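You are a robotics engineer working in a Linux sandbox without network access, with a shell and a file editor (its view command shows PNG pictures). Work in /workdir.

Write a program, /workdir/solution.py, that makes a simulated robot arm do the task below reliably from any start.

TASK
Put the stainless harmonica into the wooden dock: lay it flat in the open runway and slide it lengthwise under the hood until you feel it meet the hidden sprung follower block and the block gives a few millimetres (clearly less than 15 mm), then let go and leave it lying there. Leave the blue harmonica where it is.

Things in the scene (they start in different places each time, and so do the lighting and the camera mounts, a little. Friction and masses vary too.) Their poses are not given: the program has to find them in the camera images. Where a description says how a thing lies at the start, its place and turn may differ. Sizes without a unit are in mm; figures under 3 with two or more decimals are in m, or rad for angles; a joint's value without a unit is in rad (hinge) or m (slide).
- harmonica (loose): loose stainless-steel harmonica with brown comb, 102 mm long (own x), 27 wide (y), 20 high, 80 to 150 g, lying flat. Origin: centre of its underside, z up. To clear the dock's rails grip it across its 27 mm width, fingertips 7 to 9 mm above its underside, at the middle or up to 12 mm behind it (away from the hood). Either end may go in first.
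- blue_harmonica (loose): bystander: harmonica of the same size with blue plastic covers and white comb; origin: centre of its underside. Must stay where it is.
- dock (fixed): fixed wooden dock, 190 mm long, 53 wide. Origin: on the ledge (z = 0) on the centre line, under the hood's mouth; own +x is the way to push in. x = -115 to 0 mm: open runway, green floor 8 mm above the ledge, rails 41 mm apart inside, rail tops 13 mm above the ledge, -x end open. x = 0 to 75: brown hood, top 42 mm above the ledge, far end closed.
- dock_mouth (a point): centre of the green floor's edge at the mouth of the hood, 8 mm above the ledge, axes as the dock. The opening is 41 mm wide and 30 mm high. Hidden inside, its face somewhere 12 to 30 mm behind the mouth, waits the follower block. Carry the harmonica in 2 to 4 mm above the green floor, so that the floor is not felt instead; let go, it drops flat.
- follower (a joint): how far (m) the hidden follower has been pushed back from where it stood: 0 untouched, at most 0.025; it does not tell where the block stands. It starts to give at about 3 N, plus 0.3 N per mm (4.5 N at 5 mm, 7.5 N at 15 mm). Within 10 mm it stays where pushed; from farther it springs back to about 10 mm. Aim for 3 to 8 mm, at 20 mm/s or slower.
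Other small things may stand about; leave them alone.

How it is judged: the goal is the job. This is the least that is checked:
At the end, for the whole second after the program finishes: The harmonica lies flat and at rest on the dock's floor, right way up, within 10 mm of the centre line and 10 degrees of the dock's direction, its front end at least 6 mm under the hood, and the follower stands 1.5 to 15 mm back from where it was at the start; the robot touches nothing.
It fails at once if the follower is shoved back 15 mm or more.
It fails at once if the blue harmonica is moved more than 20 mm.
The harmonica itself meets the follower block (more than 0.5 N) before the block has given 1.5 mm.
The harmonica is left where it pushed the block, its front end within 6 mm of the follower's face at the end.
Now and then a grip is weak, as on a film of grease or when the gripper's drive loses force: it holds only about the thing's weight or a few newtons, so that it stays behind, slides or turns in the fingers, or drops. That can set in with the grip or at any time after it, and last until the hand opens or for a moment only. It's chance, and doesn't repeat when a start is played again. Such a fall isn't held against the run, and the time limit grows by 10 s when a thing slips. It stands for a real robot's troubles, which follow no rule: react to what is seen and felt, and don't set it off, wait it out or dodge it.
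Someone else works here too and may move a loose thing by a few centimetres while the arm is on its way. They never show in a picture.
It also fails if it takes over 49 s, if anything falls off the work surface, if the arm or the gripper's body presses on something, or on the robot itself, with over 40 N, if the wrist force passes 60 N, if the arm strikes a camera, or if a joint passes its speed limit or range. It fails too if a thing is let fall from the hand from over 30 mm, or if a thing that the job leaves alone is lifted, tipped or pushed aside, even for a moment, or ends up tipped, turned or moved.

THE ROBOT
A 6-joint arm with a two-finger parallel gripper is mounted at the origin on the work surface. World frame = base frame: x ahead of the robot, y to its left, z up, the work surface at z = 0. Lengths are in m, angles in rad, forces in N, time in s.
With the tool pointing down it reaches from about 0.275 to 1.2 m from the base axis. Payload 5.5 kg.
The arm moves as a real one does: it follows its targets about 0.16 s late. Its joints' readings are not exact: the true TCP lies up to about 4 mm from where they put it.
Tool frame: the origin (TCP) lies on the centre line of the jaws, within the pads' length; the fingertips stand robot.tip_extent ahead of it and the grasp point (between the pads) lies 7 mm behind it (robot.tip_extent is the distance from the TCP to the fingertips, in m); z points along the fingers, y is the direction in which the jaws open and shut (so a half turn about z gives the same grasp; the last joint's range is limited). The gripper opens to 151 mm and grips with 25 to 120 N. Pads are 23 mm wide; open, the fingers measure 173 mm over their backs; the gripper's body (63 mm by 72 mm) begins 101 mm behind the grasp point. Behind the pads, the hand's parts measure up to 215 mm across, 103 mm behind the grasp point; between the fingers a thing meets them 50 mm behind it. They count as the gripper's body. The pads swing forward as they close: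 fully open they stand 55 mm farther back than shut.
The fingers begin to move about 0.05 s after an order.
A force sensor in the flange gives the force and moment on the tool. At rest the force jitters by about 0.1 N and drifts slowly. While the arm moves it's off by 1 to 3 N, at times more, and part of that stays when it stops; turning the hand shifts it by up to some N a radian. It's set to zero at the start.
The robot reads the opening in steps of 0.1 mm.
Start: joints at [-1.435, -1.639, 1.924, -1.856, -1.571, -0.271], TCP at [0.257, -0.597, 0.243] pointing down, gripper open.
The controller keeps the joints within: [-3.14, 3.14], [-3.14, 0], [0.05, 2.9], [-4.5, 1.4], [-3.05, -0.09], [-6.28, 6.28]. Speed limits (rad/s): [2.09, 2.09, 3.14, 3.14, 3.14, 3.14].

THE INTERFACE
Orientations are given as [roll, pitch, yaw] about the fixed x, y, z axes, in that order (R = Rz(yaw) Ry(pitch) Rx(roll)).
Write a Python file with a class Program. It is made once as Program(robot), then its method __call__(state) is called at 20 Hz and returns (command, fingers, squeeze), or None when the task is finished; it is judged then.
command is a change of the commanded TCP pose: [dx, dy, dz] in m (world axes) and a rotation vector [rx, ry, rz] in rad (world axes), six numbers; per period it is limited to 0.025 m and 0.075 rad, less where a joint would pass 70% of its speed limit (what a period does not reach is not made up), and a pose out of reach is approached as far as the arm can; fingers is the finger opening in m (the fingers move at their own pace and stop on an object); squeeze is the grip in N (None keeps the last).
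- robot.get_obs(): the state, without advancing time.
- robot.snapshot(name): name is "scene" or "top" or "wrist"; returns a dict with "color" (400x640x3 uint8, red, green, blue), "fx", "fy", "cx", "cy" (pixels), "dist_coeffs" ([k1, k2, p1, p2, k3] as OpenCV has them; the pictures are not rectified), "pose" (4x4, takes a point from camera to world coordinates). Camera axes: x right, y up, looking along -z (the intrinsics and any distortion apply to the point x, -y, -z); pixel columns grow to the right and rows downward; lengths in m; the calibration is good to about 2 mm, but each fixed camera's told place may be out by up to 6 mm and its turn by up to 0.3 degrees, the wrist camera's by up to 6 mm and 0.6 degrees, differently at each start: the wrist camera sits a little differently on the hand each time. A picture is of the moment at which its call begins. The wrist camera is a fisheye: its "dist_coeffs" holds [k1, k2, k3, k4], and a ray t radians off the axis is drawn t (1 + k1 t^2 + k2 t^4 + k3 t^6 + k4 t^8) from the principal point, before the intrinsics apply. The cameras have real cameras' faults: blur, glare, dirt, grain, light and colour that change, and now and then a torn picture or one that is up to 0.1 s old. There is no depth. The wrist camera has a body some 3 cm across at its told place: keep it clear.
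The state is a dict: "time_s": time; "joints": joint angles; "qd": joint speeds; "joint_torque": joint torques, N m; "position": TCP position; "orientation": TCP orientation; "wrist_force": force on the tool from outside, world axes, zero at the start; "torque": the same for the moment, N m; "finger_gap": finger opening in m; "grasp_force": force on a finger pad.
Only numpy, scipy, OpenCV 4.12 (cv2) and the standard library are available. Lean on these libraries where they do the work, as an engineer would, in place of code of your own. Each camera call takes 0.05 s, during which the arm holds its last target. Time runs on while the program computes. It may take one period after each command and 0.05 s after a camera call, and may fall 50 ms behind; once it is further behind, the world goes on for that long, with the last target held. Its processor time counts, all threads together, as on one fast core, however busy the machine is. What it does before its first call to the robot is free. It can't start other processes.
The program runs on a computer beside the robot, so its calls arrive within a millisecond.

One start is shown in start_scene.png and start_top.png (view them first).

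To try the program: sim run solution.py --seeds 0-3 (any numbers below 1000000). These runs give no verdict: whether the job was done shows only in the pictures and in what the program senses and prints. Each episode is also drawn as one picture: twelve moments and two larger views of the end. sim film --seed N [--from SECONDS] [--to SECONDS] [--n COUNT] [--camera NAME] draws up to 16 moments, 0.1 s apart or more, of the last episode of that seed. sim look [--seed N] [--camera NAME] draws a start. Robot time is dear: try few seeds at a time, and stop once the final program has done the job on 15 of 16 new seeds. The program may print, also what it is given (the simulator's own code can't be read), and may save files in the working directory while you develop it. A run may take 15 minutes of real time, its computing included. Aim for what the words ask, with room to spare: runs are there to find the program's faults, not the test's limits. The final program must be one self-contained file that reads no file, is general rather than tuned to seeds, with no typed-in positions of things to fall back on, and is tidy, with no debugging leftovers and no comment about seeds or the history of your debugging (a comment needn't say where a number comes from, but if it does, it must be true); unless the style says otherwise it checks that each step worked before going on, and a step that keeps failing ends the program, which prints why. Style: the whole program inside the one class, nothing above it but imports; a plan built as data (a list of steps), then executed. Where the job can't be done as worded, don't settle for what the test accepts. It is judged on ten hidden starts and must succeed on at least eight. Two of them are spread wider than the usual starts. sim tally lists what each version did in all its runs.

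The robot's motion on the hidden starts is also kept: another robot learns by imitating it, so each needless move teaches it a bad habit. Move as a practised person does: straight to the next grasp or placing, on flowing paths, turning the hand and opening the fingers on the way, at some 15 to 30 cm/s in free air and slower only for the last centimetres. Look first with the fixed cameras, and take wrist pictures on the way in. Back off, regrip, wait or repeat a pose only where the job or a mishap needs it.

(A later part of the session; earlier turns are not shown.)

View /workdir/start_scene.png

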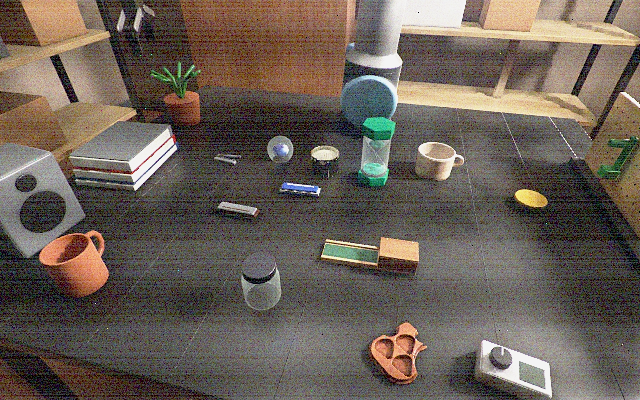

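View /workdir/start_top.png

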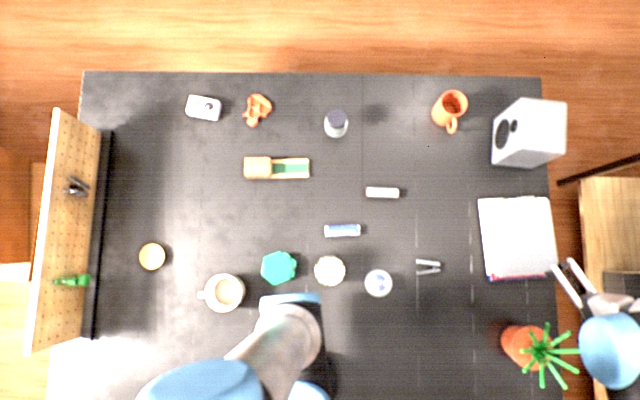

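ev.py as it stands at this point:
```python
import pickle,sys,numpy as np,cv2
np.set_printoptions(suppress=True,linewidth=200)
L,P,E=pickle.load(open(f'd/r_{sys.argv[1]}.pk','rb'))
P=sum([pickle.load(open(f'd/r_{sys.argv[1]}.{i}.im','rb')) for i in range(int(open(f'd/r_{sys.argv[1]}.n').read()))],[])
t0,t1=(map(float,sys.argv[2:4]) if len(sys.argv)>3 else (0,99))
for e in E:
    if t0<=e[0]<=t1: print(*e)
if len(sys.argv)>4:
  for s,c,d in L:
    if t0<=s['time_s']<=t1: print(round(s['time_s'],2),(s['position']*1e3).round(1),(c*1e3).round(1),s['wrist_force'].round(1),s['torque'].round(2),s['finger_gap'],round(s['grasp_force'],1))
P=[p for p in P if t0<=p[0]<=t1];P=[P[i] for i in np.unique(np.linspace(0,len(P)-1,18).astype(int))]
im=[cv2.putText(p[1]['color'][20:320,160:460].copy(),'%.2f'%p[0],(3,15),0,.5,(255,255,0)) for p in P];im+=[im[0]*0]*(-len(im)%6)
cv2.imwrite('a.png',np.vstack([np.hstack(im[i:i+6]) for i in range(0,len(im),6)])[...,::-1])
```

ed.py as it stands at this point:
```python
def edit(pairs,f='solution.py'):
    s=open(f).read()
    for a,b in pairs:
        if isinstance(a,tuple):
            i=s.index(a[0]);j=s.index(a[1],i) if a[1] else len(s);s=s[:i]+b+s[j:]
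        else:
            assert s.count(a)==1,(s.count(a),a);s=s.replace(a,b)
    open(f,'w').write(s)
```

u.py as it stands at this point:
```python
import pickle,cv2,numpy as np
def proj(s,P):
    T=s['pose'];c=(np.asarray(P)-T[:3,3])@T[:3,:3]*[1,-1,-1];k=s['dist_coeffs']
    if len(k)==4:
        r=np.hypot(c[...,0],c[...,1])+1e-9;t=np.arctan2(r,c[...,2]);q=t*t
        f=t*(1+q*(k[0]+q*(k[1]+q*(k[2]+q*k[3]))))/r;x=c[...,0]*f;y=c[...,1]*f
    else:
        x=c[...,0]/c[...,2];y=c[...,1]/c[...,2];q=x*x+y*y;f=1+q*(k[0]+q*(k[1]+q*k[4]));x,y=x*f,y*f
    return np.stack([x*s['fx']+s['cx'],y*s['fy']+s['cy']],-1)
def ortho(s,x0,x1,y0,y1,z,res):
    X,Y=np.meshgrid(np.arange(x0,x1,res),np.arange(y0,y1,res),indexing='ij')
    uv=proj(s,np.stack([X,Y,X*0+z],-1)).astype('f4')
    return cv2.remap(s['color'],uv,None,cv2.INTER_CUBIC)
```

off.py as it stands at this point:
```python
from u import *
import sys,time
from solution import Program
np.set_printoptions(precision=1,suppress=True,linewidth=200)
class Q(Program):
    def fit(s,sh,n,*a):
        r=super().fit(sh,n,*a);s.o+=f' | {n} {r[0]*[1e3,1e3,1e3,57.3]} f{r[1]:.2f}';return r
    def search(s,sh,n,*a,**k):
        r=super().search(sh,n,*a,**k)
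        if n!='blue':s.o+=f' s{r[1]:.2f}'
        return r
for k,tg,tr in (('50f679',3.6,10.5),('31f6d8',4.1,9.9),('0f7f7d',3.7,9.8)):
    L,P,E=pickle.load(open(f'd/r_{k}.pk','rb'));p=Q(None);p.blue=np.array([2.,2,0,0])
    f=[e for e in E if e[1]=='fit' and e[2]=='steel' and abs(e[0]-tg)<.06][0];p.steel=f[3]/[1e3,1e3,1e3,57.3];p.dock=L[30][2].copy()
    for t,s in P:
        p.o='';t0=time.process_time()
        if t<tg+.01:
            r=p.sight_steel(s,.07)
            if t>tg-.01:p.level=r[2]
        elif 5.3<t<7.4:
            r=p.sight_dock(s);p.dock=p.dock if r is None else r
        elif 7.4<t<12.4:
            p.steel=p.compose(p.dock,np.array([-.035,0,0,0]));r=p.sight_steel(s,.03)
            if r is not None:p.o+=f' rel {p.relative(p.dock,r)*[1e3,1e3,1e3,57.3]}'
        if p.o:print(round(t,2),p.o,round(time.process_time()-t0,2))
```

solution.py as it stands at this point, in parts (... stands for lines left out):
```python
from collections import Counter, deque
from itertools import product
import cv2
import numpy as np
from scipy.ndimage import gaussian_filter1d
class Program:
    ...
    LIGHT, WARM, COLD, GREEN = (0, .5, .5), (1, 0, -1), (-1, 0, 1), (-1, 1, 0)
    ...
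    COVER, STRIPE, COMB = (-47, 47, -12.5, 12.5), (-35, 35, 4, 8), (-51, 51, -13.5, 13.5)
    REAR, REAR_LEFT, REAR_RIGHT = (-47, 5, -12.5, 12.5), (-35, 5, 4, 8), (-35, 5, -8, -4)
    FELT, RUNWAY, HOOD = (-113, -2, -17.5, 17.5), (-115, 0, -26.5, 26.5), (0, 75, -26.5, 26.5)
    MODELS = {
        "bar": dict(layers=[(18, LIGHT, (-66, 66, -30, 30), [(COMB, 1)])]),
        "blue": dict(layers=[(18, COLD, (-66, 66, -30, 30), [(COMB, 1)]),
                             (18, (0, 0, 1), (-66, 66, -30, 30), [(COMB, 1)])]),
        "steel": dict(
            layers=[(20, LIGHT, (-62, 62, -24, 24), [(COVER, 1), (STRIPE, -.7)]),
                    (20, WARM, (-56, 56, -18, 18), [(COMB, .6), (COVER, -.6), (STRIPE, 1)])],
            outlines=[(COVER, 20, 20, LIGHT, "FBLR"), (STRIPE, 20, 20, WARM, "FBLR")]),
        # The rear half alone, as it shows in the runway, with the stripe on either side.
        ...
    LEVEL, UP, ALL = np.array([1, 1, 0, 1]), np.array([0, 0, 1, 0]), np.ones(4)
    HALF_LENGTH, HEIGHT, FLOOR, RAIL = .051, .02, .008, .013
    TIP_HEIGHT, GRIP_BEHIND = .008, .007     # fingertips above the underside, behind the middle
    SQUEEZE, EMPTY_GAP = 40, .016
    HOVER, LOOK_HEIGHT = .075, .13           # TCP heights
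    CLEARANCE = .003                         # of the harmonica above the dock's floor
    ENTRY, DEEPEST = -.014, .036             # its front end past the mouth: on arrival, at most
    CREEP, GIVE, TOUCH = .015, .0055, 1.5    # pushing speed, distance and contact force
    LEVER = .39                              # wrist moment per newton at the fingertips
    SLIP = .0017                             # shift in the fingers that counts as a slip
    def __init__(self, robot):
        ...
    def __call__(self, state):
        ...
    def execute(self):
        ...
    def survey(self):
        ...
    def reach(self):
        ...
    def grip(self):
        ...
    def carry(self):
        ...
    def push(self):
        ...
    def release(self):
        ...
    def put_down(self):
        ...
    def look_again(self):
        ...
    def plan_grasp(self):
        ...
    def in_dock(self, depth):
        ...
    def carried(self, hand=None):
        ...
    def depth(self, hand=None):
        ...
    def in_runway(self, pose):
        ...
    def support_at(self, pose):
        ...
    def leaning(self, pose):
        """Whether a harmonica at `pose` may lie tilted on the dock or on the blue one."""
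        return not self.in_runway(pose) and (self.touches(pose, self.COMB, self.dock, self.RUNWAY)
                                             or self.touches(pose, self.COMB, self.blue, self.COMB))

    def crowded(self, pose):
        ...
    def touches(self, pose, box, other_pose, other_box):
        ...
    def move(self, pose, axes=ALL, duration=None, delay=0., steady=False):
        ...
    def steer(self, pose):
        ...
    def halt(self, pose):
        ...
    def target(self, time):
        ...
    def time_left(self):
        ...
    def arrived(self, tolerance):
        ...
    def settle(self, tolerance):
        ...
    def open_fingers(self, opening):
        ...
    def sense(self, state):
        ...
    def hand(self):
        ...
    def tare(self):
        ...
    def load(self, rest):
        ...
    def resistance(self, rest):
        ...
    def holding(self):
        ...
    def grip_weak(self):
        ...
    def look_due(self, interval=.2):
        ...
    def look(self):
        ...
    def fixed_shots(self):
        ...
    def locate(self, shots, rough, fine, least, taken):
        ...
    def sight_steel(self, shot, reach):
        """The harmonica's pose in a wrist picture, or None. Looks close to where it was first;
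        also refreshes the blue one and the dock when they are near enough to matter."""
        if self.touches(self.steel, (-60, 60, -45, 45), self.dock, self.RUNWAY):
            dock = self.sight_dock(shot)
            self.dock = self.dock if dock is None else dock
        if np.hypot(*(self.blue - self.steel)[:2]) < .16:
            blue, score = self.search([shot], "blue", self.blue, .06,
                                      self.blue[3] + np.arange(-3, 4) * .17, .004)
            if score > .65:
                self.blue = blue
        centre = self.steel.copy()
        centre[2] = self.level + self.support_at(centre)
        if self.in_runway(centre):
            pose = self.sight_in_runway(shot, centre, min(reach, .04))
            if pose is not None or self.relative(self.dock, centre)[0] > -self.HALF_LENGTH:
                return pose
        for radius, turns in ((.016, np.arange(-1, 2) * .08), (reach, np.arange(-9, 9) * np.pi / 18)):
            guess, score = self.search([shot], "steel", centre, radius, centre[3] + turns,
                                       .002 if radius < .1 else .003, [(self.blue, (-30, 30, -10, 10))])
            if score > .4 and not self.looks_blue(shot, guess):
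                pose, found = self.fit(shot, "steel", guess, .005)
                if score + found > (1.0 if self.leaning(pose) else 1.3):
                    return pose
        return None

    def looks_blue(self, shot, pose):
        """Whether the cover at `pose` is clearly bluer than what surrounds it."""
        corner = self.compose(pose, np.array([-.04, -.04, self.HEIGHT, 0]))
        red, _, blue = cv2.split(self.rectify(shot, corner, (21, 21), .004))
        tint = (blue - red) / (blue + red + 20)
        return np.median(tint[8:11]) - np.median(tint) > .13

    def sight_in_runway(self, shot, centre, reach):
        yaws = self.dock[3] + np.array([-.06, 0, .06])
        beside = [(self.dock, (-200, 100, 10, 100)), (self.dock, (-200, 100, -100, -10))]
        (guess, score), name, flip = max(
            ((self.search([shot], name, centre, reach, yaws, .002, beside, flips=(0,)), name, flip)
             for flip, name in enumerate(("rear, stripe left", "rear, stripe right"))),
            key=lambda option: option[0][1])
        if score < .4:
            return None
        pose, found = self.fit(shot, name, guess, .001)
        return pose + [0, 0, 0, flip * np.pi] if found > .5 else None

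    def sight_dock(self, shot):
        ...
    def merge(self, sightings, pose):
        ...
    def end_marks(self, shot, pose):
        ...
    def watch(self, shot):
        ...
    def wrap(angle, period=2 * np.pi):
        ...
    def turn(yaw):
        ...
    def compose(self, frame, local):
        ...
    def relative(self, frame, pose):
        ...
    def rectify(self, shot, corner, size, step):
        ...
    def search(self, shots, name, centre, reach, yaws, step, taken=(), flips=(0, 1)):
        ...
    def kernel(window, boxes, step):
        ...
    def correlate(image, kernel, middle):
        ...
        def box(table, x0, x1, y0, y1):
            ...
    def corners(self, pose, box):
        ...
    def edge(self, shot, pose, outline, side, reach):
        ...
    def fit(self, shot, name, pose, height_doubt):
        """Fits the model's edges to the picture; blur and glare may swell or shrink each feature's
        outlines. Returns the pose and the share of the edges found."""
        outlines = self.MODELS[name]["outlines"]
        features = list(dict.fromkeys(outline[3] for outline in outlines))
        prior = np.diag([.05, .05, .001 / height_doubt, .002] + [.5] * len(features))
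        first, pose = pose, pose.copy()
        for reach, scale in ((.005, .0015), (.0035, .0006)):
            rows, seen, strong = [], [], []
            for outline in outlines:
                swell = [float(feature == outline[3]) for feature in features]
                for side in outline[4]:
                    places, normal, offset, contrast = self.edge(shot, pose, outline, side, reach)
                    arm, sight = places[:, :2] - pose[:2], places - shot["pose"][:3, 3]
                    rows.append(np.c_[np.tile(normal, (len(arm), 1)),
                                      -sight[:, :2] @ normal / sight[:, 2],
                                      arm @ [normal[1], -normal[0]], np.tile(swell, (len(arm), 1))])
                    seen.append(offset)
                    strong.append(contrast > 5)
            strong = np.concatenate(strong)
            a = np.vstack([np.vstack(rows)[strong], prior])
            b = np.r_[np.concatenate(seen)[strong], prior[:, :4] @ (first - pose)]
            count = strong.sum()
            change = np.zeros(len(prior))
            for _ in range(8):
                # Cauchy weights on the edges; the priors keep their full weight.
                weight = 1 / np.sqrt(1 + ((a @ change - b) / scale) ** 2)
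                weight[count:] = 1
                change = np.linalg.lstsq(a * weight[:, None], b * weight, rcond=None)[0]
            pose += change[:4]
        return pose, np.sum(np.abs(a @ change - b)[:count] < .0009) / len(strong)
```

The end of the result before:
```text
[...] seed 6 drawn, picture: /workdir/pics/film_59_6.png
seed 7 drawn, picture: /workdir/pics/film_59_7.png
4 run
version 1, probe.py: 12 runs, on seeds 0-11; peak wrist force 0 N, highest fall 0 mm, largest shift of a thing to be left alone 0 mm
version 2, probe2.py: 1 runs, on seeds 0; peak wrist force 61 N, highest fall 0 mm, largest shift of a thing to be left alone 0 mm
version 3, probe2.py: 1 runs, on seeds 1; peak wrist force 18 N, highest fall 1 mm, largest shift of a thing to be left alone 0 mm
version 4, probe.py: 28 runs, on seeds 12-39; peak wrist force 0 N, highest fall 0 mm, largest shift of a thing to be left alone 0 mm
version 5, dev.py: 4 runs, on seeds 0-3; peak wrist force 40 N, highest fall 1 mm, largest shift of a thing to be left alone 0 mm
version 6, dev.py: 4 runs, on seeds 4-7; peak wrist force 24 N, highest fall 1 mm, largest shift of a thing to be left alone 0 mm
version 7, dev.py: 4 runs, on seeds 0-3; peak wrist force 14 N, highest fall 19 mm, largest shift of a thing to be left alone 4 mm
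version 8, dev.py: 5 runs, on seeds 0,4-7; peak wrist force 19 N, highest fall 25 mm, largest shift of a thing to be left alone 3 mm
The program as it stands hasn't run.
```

```bash
cd /workdir; python3 ev.py 2d3c23 5.5 13 >/dev/null; cp a.png b.png; python3 ev.py bb10a6 6.4 16 | grep -v watch | cut -c1-100
```

View /workdir/a.png

View /workdir/pics/film_59_4.png

```text
7.5 fit dock [589.4 217.1   1.4  80.9] 0.84 score 0.89 hand [564.  86.  59.  51.]
7.5 fit steel [558.2  61.2  -1.4  25.1] 0.91 score 0.63 hand [564.  86.  59.  51.]
7.7 fit dock [589.3 217.2   1.4  81. ] 0.84 score 0.91 hand [564.  86.  61.  51.]
7.7 fit steel [558.4  61.4  -0.9  25.3] 0.91 score 0.65 hand [564.  86.  61.  51.]
7.9 fit dock [589.2 217.2   1.4  81. ] 0.83 score 0.91 hand [564.  86.  71.  51.]
7.9 fit steel [558.2  61.2  -1.6  25.1] 0.91 score 0.68 hand [564.  86.  71.  51.]
8.1 fit dock [589.4 217.1   1.4  80.9] 0.88 score 0.91 hand [563.  84.  75.  50.]
8.1 fit steel [558.2  61.4  -1.2  25.2] 0.94 score 0.7 hand [563.  84.  75.  50.]
8.3 fit dock [589.6 217.3   1.3  80.9] 0.88 score 0.89 hand [560.  75.  75.  41.]
8.3 fit steel [558.3  61.8  -1.5  25.1] 0.97 score 0.7 hand [560.  75.  75.  41.]
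8.5 fit dock [589.7 217.7   1.   80.8] 0.78 score 0.84 hand [555.  61.  74.  30.]
8.5 fit steel [558.6  62.4  -1.2  25.1] 1.0 score 0.75 hand [555.  61.  74.  30.]
8.7 fit dock [590.2 218.2   1.   80.6] 0.83 score 0.78 hand [554.  56.  66.  26.]
8.7 fit steel [559.   62.9  -0.   25.1] 1.0 score 0.76 hand [554.  56.  66.  26.]
8.9 fit dock [590.3 218.1   1.1  80.6] 0.75 score 0.75 hand [553.  56.  49.  25.]
8.9 fit steel [559.3  63.    0.7  25.1] 1.0 score 0.74 hand [553.  56.  49.  25.]
9.75 fit dock [588.  204.7   1.   80.5] 0.66 score 0.67 hand [554.  57.  19.  25.]
9.75 fit steel [559.8  63.2   0.6  25.2] 0.91 score 0.68 hand [554.  57.  19.  25.]
10.85 fit dock [588.6 217.8   1.   81.4] 0.8 score 0.85 hand [562.  76.  59.  48.]
11.05 fit dock [588.9 218.2   1.1  81.4] 0.77 score 0.86 hand [567.  88.  59.  60.]
11.25 fit dock [589.  217.3   1.2  81.3] 0.91 score 0.85 hand [572. 105.  59.  72.]
11.45 fit dock [589.3 217.4   0.9  81.1] 0.81 score 0.82 hand [576. 118.  59.  80.]
11.65 fit dock [589.5 217.3   0.8  81. ] 0.8 score 0.79 hand [578. 126.  59.  81.]
11.85 fit dock [589.5 217.    0.9  81. ] 0.78 score 0.78 hand [579. 133.  59.  81.]
13.25 fit dock [589.5 216.9   1.   81. ] 0.86 score 0.82 hand [579. 135.  30.  81.]
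13.25 fit rear, stripe left [577.5 143.6   9.   81.2] 0.94 score 0.22 hand [579. 135.  30.  81.]
13.95 fit dock [589.4 216.8   1.   81. ] 0.75 score 0.77 hand [580. 136.  28.  81.]
13.95 fit rear, stripe left [581.1 163.2   8.9  81. ] 0.76 score 0.15 hand [580. 136.  28.  81.]
14.15 fit dock [589.5 216.7   1.   81. ] 0.73 score 0.77 hand [579. 135.  28.  81.]
14.35 fit dock [589.4 216.8   0.9  81. ] 0.77 score 0.77 hand [579. 133.  30.  81.]
14.6 fit dock [589.5 216.7   1.1  81.1] 0.86 score 0.82 hand [579. 132.  31.  81.]
14.6 fit rear, stripe left [577.  139.8   9.   80.4] 1.0 score 0.21 hand [579. 132.  31.  81.]
15.3 fit dock [589.4 217.    0.9  81.1] 0.78 score 0.78 hand [579. 132.  28.  80.]
15.3 fit rear, stripe left [577.3 139.7   8.9  80.9] 0.82 score 0.16 hand [579. 132.  28.  80.]
15.5 fit dock [589.4 217.    0.9  81.1] 0.78 score 0.77 hand [579. 135.  28.  81.]
15.7 fit dock [589.4 217.1   0.8  81.1] 0.75 score 0.75 hand [581. 143.  30.  81.]
```

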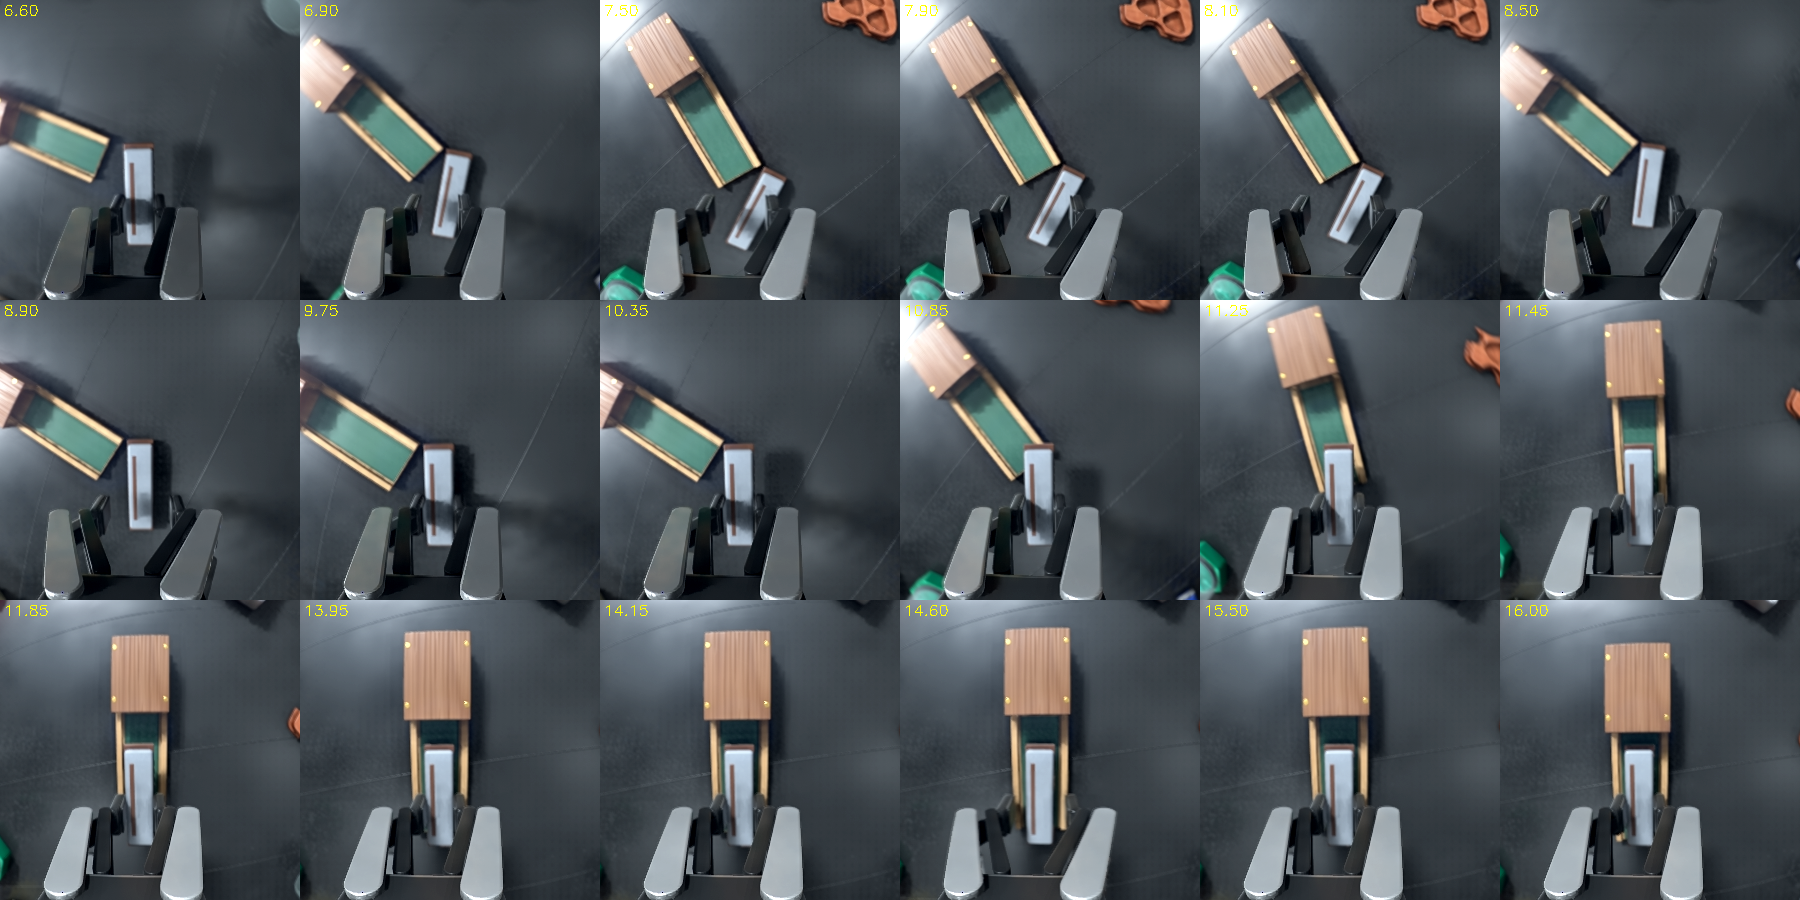

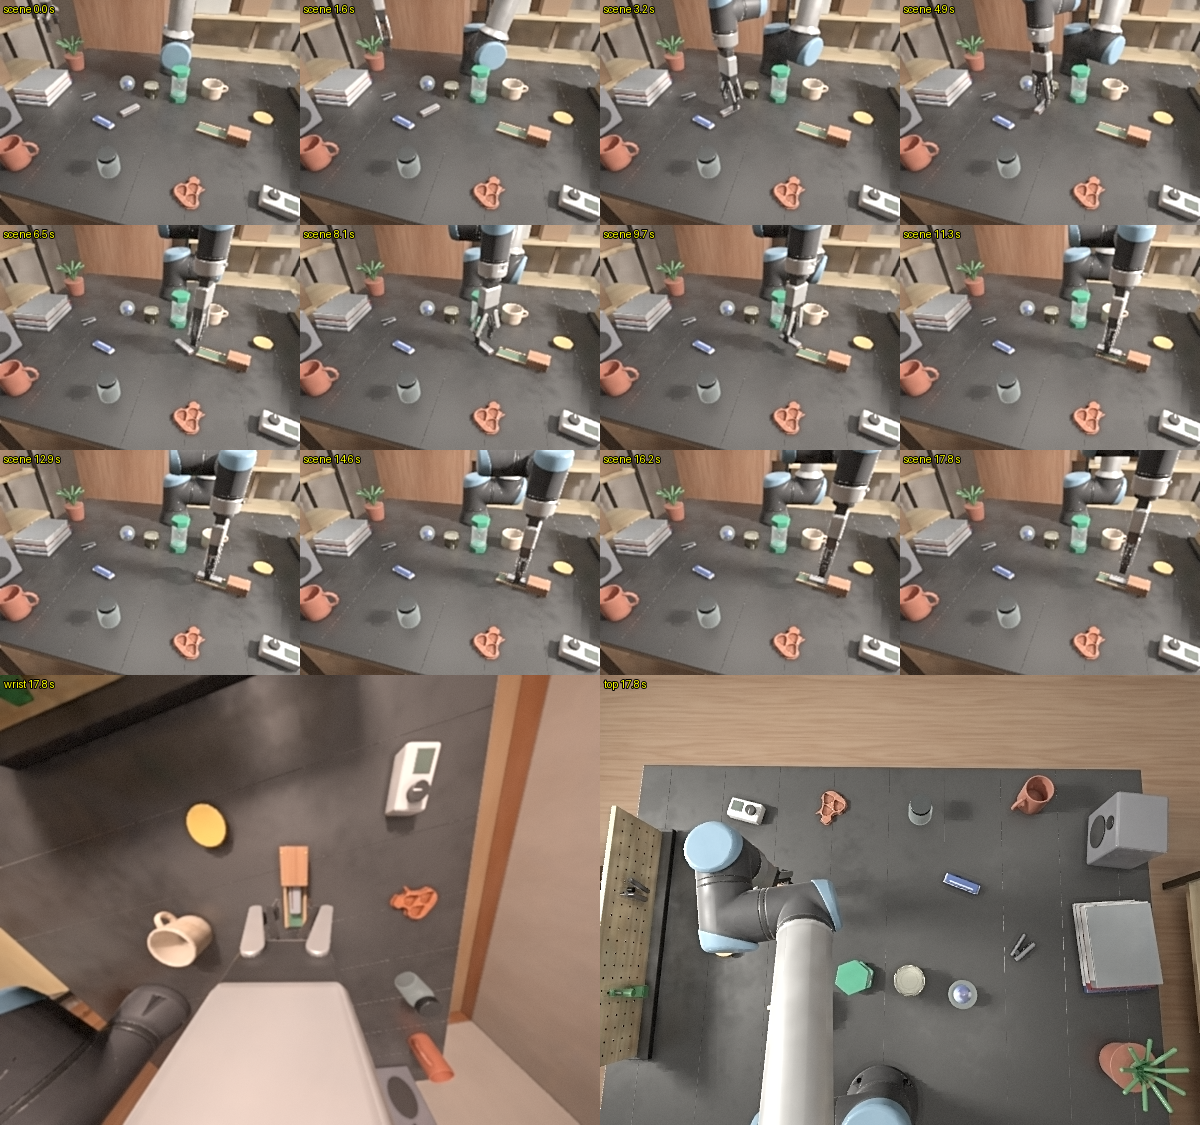

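```bash
cd /workdir; python3 - <<'E'
from ed import edit
edit([
("rows, seen, strong = [], [], []","rows, seen, strong, ends = [], [], [], []"),
("                    strong.append(contrast > 5)\n","                    strong.append(contrast > 5)\n                    ends += [side in \"FB\"] * len(arm)\n"),
("        return pose, np.sum(np.abs(a @ change - b)[:count] < .0009) / len(strong)\n",'''        found = strong.copy()
        found[strong] = np.abs(a @ change - b)[:count] < .0009
        # The long sides alone would fit anywhere along the length.
        return pose, found.mean() * (found[ends].sum() >= max(2, sum(ends) / 4))
'''),
(("        if self.in_runway(centre):","    def looks_blue"),'''        seated = self.in_runway(centre)
        hidden = seated and self.relative(self.dock, centre)[0] > -self.HALF_LENGTH - .004
        for radius, turns in ((.012, np.arange(-1, 2) * .08), (reach, np.arange(-9, 9) * np.pi / 18)):
            pose = None if hidden else self.sight_whole(shot, centre, radius, turns)
            if pose is None and seated:
                pose = self.sight_rear(shot, centre, min(radius, .04))
            if pose is not None:
                return pose
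        return None

    def sight_whole(self, shot, centre, reach, turns):
        guess, score = self.search([shot], "steel", centre, reach, centre[3] + turns,
                                   .002 if reach < .1 else .003, [(self.blue, (-30, 30, -10, 10))])
        if score < .35 or self.looks_blue(shot, guess):
            return None
        pose, found = self.fit(shot, "steel", guess, .005)
        return pose if score + found > (1.0 if self.leaning(pose) else 1.25) else None

'''),
("def sight_in_runway(","def sight_rear("),
('''(self.touches(pose, self.COMB, self.dock, self.RUNWAY)
                                             or self.touches(pose, self.COMB, self.blue, self.COMB))''','''(self.touches(pose, self.COVER, self.dock, self.RUNWAY)
                                             or self.touches(pose, self.COVER, self.blue, self.COMB))'''),
])
E
cat > off.py <<'E'
from u import *
import sys,time
from solution import Program
np.set_printoptions(precision=1,suppress=True,linewidth=200)
class Q(Program):
    def fit(s,sh,n,*a):
        r=super().fit(sh,n,*a);s.o+=f' | {n} {r[0]*[1e3,1e3,1e3,57.3]} f{r[1]:.2f}';return r
    def search(s,sh,n,*a,**k):
        r=super().search(sh,n,*a,**k)
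        if n!='blue':s.o+=f' s{r[1]:.2f}'
        return r
U=np.array([1e3,1e3,1e3,57.3]);tot=bad=0
for k in sys.argv[1:]:
    L,_,E=pickle.load(open(f'd/r_{k}.pk','rb'));P=sum([pickle.load(open(f'd/r_{k}.{i}.im','rb')) for i in range(int(open(f'd/r_{k}.n').read()))],[])
    p=Q(None);p.blue=np.array([2.,2,0,0]);D=L[-1][2].copy();p.level=D[2]
    for t,s in P:
        es=[e for e in E if e[1]=='fit' and abs(e[0]-t)<.03]
        for e in es[-2:]:
            p.o='';p.dock=D.copy();tot+=1
            if e[2]=='dock': r=p.sight_dock(s);ref=D
            else: p.steel=ref=e[3]/U;r=p.sight_steel(s,.02)
            if r is None or np.hypot(*(r-ref)[:2])>.004 or k=='bb10a6' and t>13 and e[2]!='dock': bad+=1;print(k,round(t,2),e[2],ref*U,'->',r is not None,p.o)
print(tot,bad)
E
OPENBLAS_NUM_THREADS=1 python3 off.py bb10a6 50f679 2d3c23 b3ad37 a571a5 af2b29 31f6d8 0f7f7d
```

```text
bb10a6 9.75 dock [589.5 216.6   1.4  80.9] -> False  s0.68 | dock [588.3 205.1   1.4  80.5] f0.00
bb10a6 13.25 rear, stripe left [577.5 143.6   9.   81.2] -> True  s0.81 | dock [589.5 216.9   1.3  80.9] f0.88 s0.58 | steel [577.7 144.    9.8  80.9] f0.94
bb10a6 13.95 rear, stripe left [581.1 163.2   8.9  81. ] -> False  s0.76 | dock [589.5 216.8   1.5  81. ] f0.73 s0.44 s0.15 | rear, stripe left [583.  175.2   9.4  81.1] f0.00 s0.44 s0.17 | rear, stripe left [583.  175.2   9.4  81.1] f0.00
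bb10a6 14.6 rear, stripe left [577.  139.8   9.   80.4] -> True  s0.82 | dock [589.5 216.8   1.4  81. ] f0.86 s0.59 | steel [577.3 139.9   9.4  80. ] f0.97
bb10a6 15.3 rear, stripe left [577.3 139.7   8.9  80.9] -> True  s0.78 | dock [589.4 216.9   1.4  81.1] f0.78 s0.56 | steel [577.8 140.6  10.2  80.2] f0.88
bb10a6 18.45 rear, stripe left [584.9 188.2   8.9  81.3] -> True  s0.79 | dock [589.5 216.6   1.7  80.8] f0.84 s0.75 s0.49 | rear, stripe left [585.  188.4   9.4  81.2] f1.00
50f679 1.61 steel [ 533.6 -209.9   -0.4  161.9] -> False  s0.52 | steel [ 533.6 -210.6    0.5  162. ] f0.71 s0.52 | steel [ 533.6 -210.6    0.5  162. ] f0.71
50f679 1.61 steel [ 533.6 -209.9   -0.4  161.9] -> False  s0.52 | steel [ 533.6 -210.6    0.5  162. ] f0.71 s0.52 | steel [ 533.6 -210.6    0.5  162. ] f0.71
50f679 5.71 steel [528.  -30.7   0.9 229.4] -> False  s0.47 | steel [528.1 -30.9   1.1 229.7] f0.47 s0.46 | steel [528.5 -31.8   1.  232. ] f0.47
50f679 9.76 dock [519.6 252.1   0.7  73.3] -> True  s0.41 | dock [519.7 246.5   0.7  73.5] f0.50
50f679 9.96 dock [519.6 252.1   0.7  73.3] -> False  s0.47 | dock [518.5 242.    0.7  74.4] f0.00
2d3c23 5.9 dock [545.7 296.4  -3.8  75.9] -> False  s0.48 | dock [541.7 278.7  -3.8  75.5] f0.00
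2d3c23 6.1 dock [545.7 296.4  -3.8  75.9] -> False  s0.69 | dock [542.2 286.9  -3.8  76.8] f0.00
2d3c23 6.65 steel [521.6 139.4  -6.2  48.1] -> True  s0.84 | dock [545.9 296.7  -3.8  75.9] f0.94 s0.52 | steel [511.2 128.   -5.7  47.7] f0.85
2d3c23 7.65 dock [545.7 296.4  -3.8  75.9] -> False  s0.71 | dock [543.6 286.6  -3.8  75.9] f0.00
2d3c23 7.85 dock [545.7 296.4  -3.8  75.9] -> False  s0.53 | dock [541.9 280.7  -3.8  76.1] f0.00
2d3c23 8.05 dock [545.7 296.4  -3.8  75.9] -> False  s0.50 | dock [541.2 274.7  -3.8  75.4] f0.00
2d3c23 8.9 dock [545.7 296.4  -3.8  75.9] -> False  s0.48 | dock [541.1 272.7  -3.8  75.1] f0.00
2d3c23 9.4 dock [545.7 296.4  -3.8  75.9] -> False  s0.49 | dock [541.5 278.3  -3.8  75.8] f0.00
2d3c23 9.6 dock [545.7 296.4  -3.8  75.9] -> False  s0.53 | dock [542.1 284.6  -3.8  76.5] f0.00
2d3c23 9.8 dock [545.7 296.4  -3.8  75.9] -> False  s0.70 | dock [542.2 286.2  -3.8  76.7] f0.00
af2b29 6.85 rear, stripe right [598.1 117.2   9.  102.3] -> True  s0.82 | dock [568.8 218.1   0.7 105.7] f0.73 s0.52 | steel [601.1 103.7   7.4 282.3] f0.79
0f7f7d 1.6 steel [ 592.9 -245.3    0.4  322.5] -> True  s0.54 | steel [ 584.4 -240.     2.2  322.7] f0.00 s0.66 | steel [ 576.3 -234.7    3.3  323.4] f0.88
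0f7f7d 1.6 steel [ 573.7 -231.8    2.   323.4] -> False  s0.67 | steel [ 572.7 -232.4    3.8  323.4] f0.00 s0.67 | steel [ 572.7 -232.4    3.8  323.4] f0.00
245 24
```

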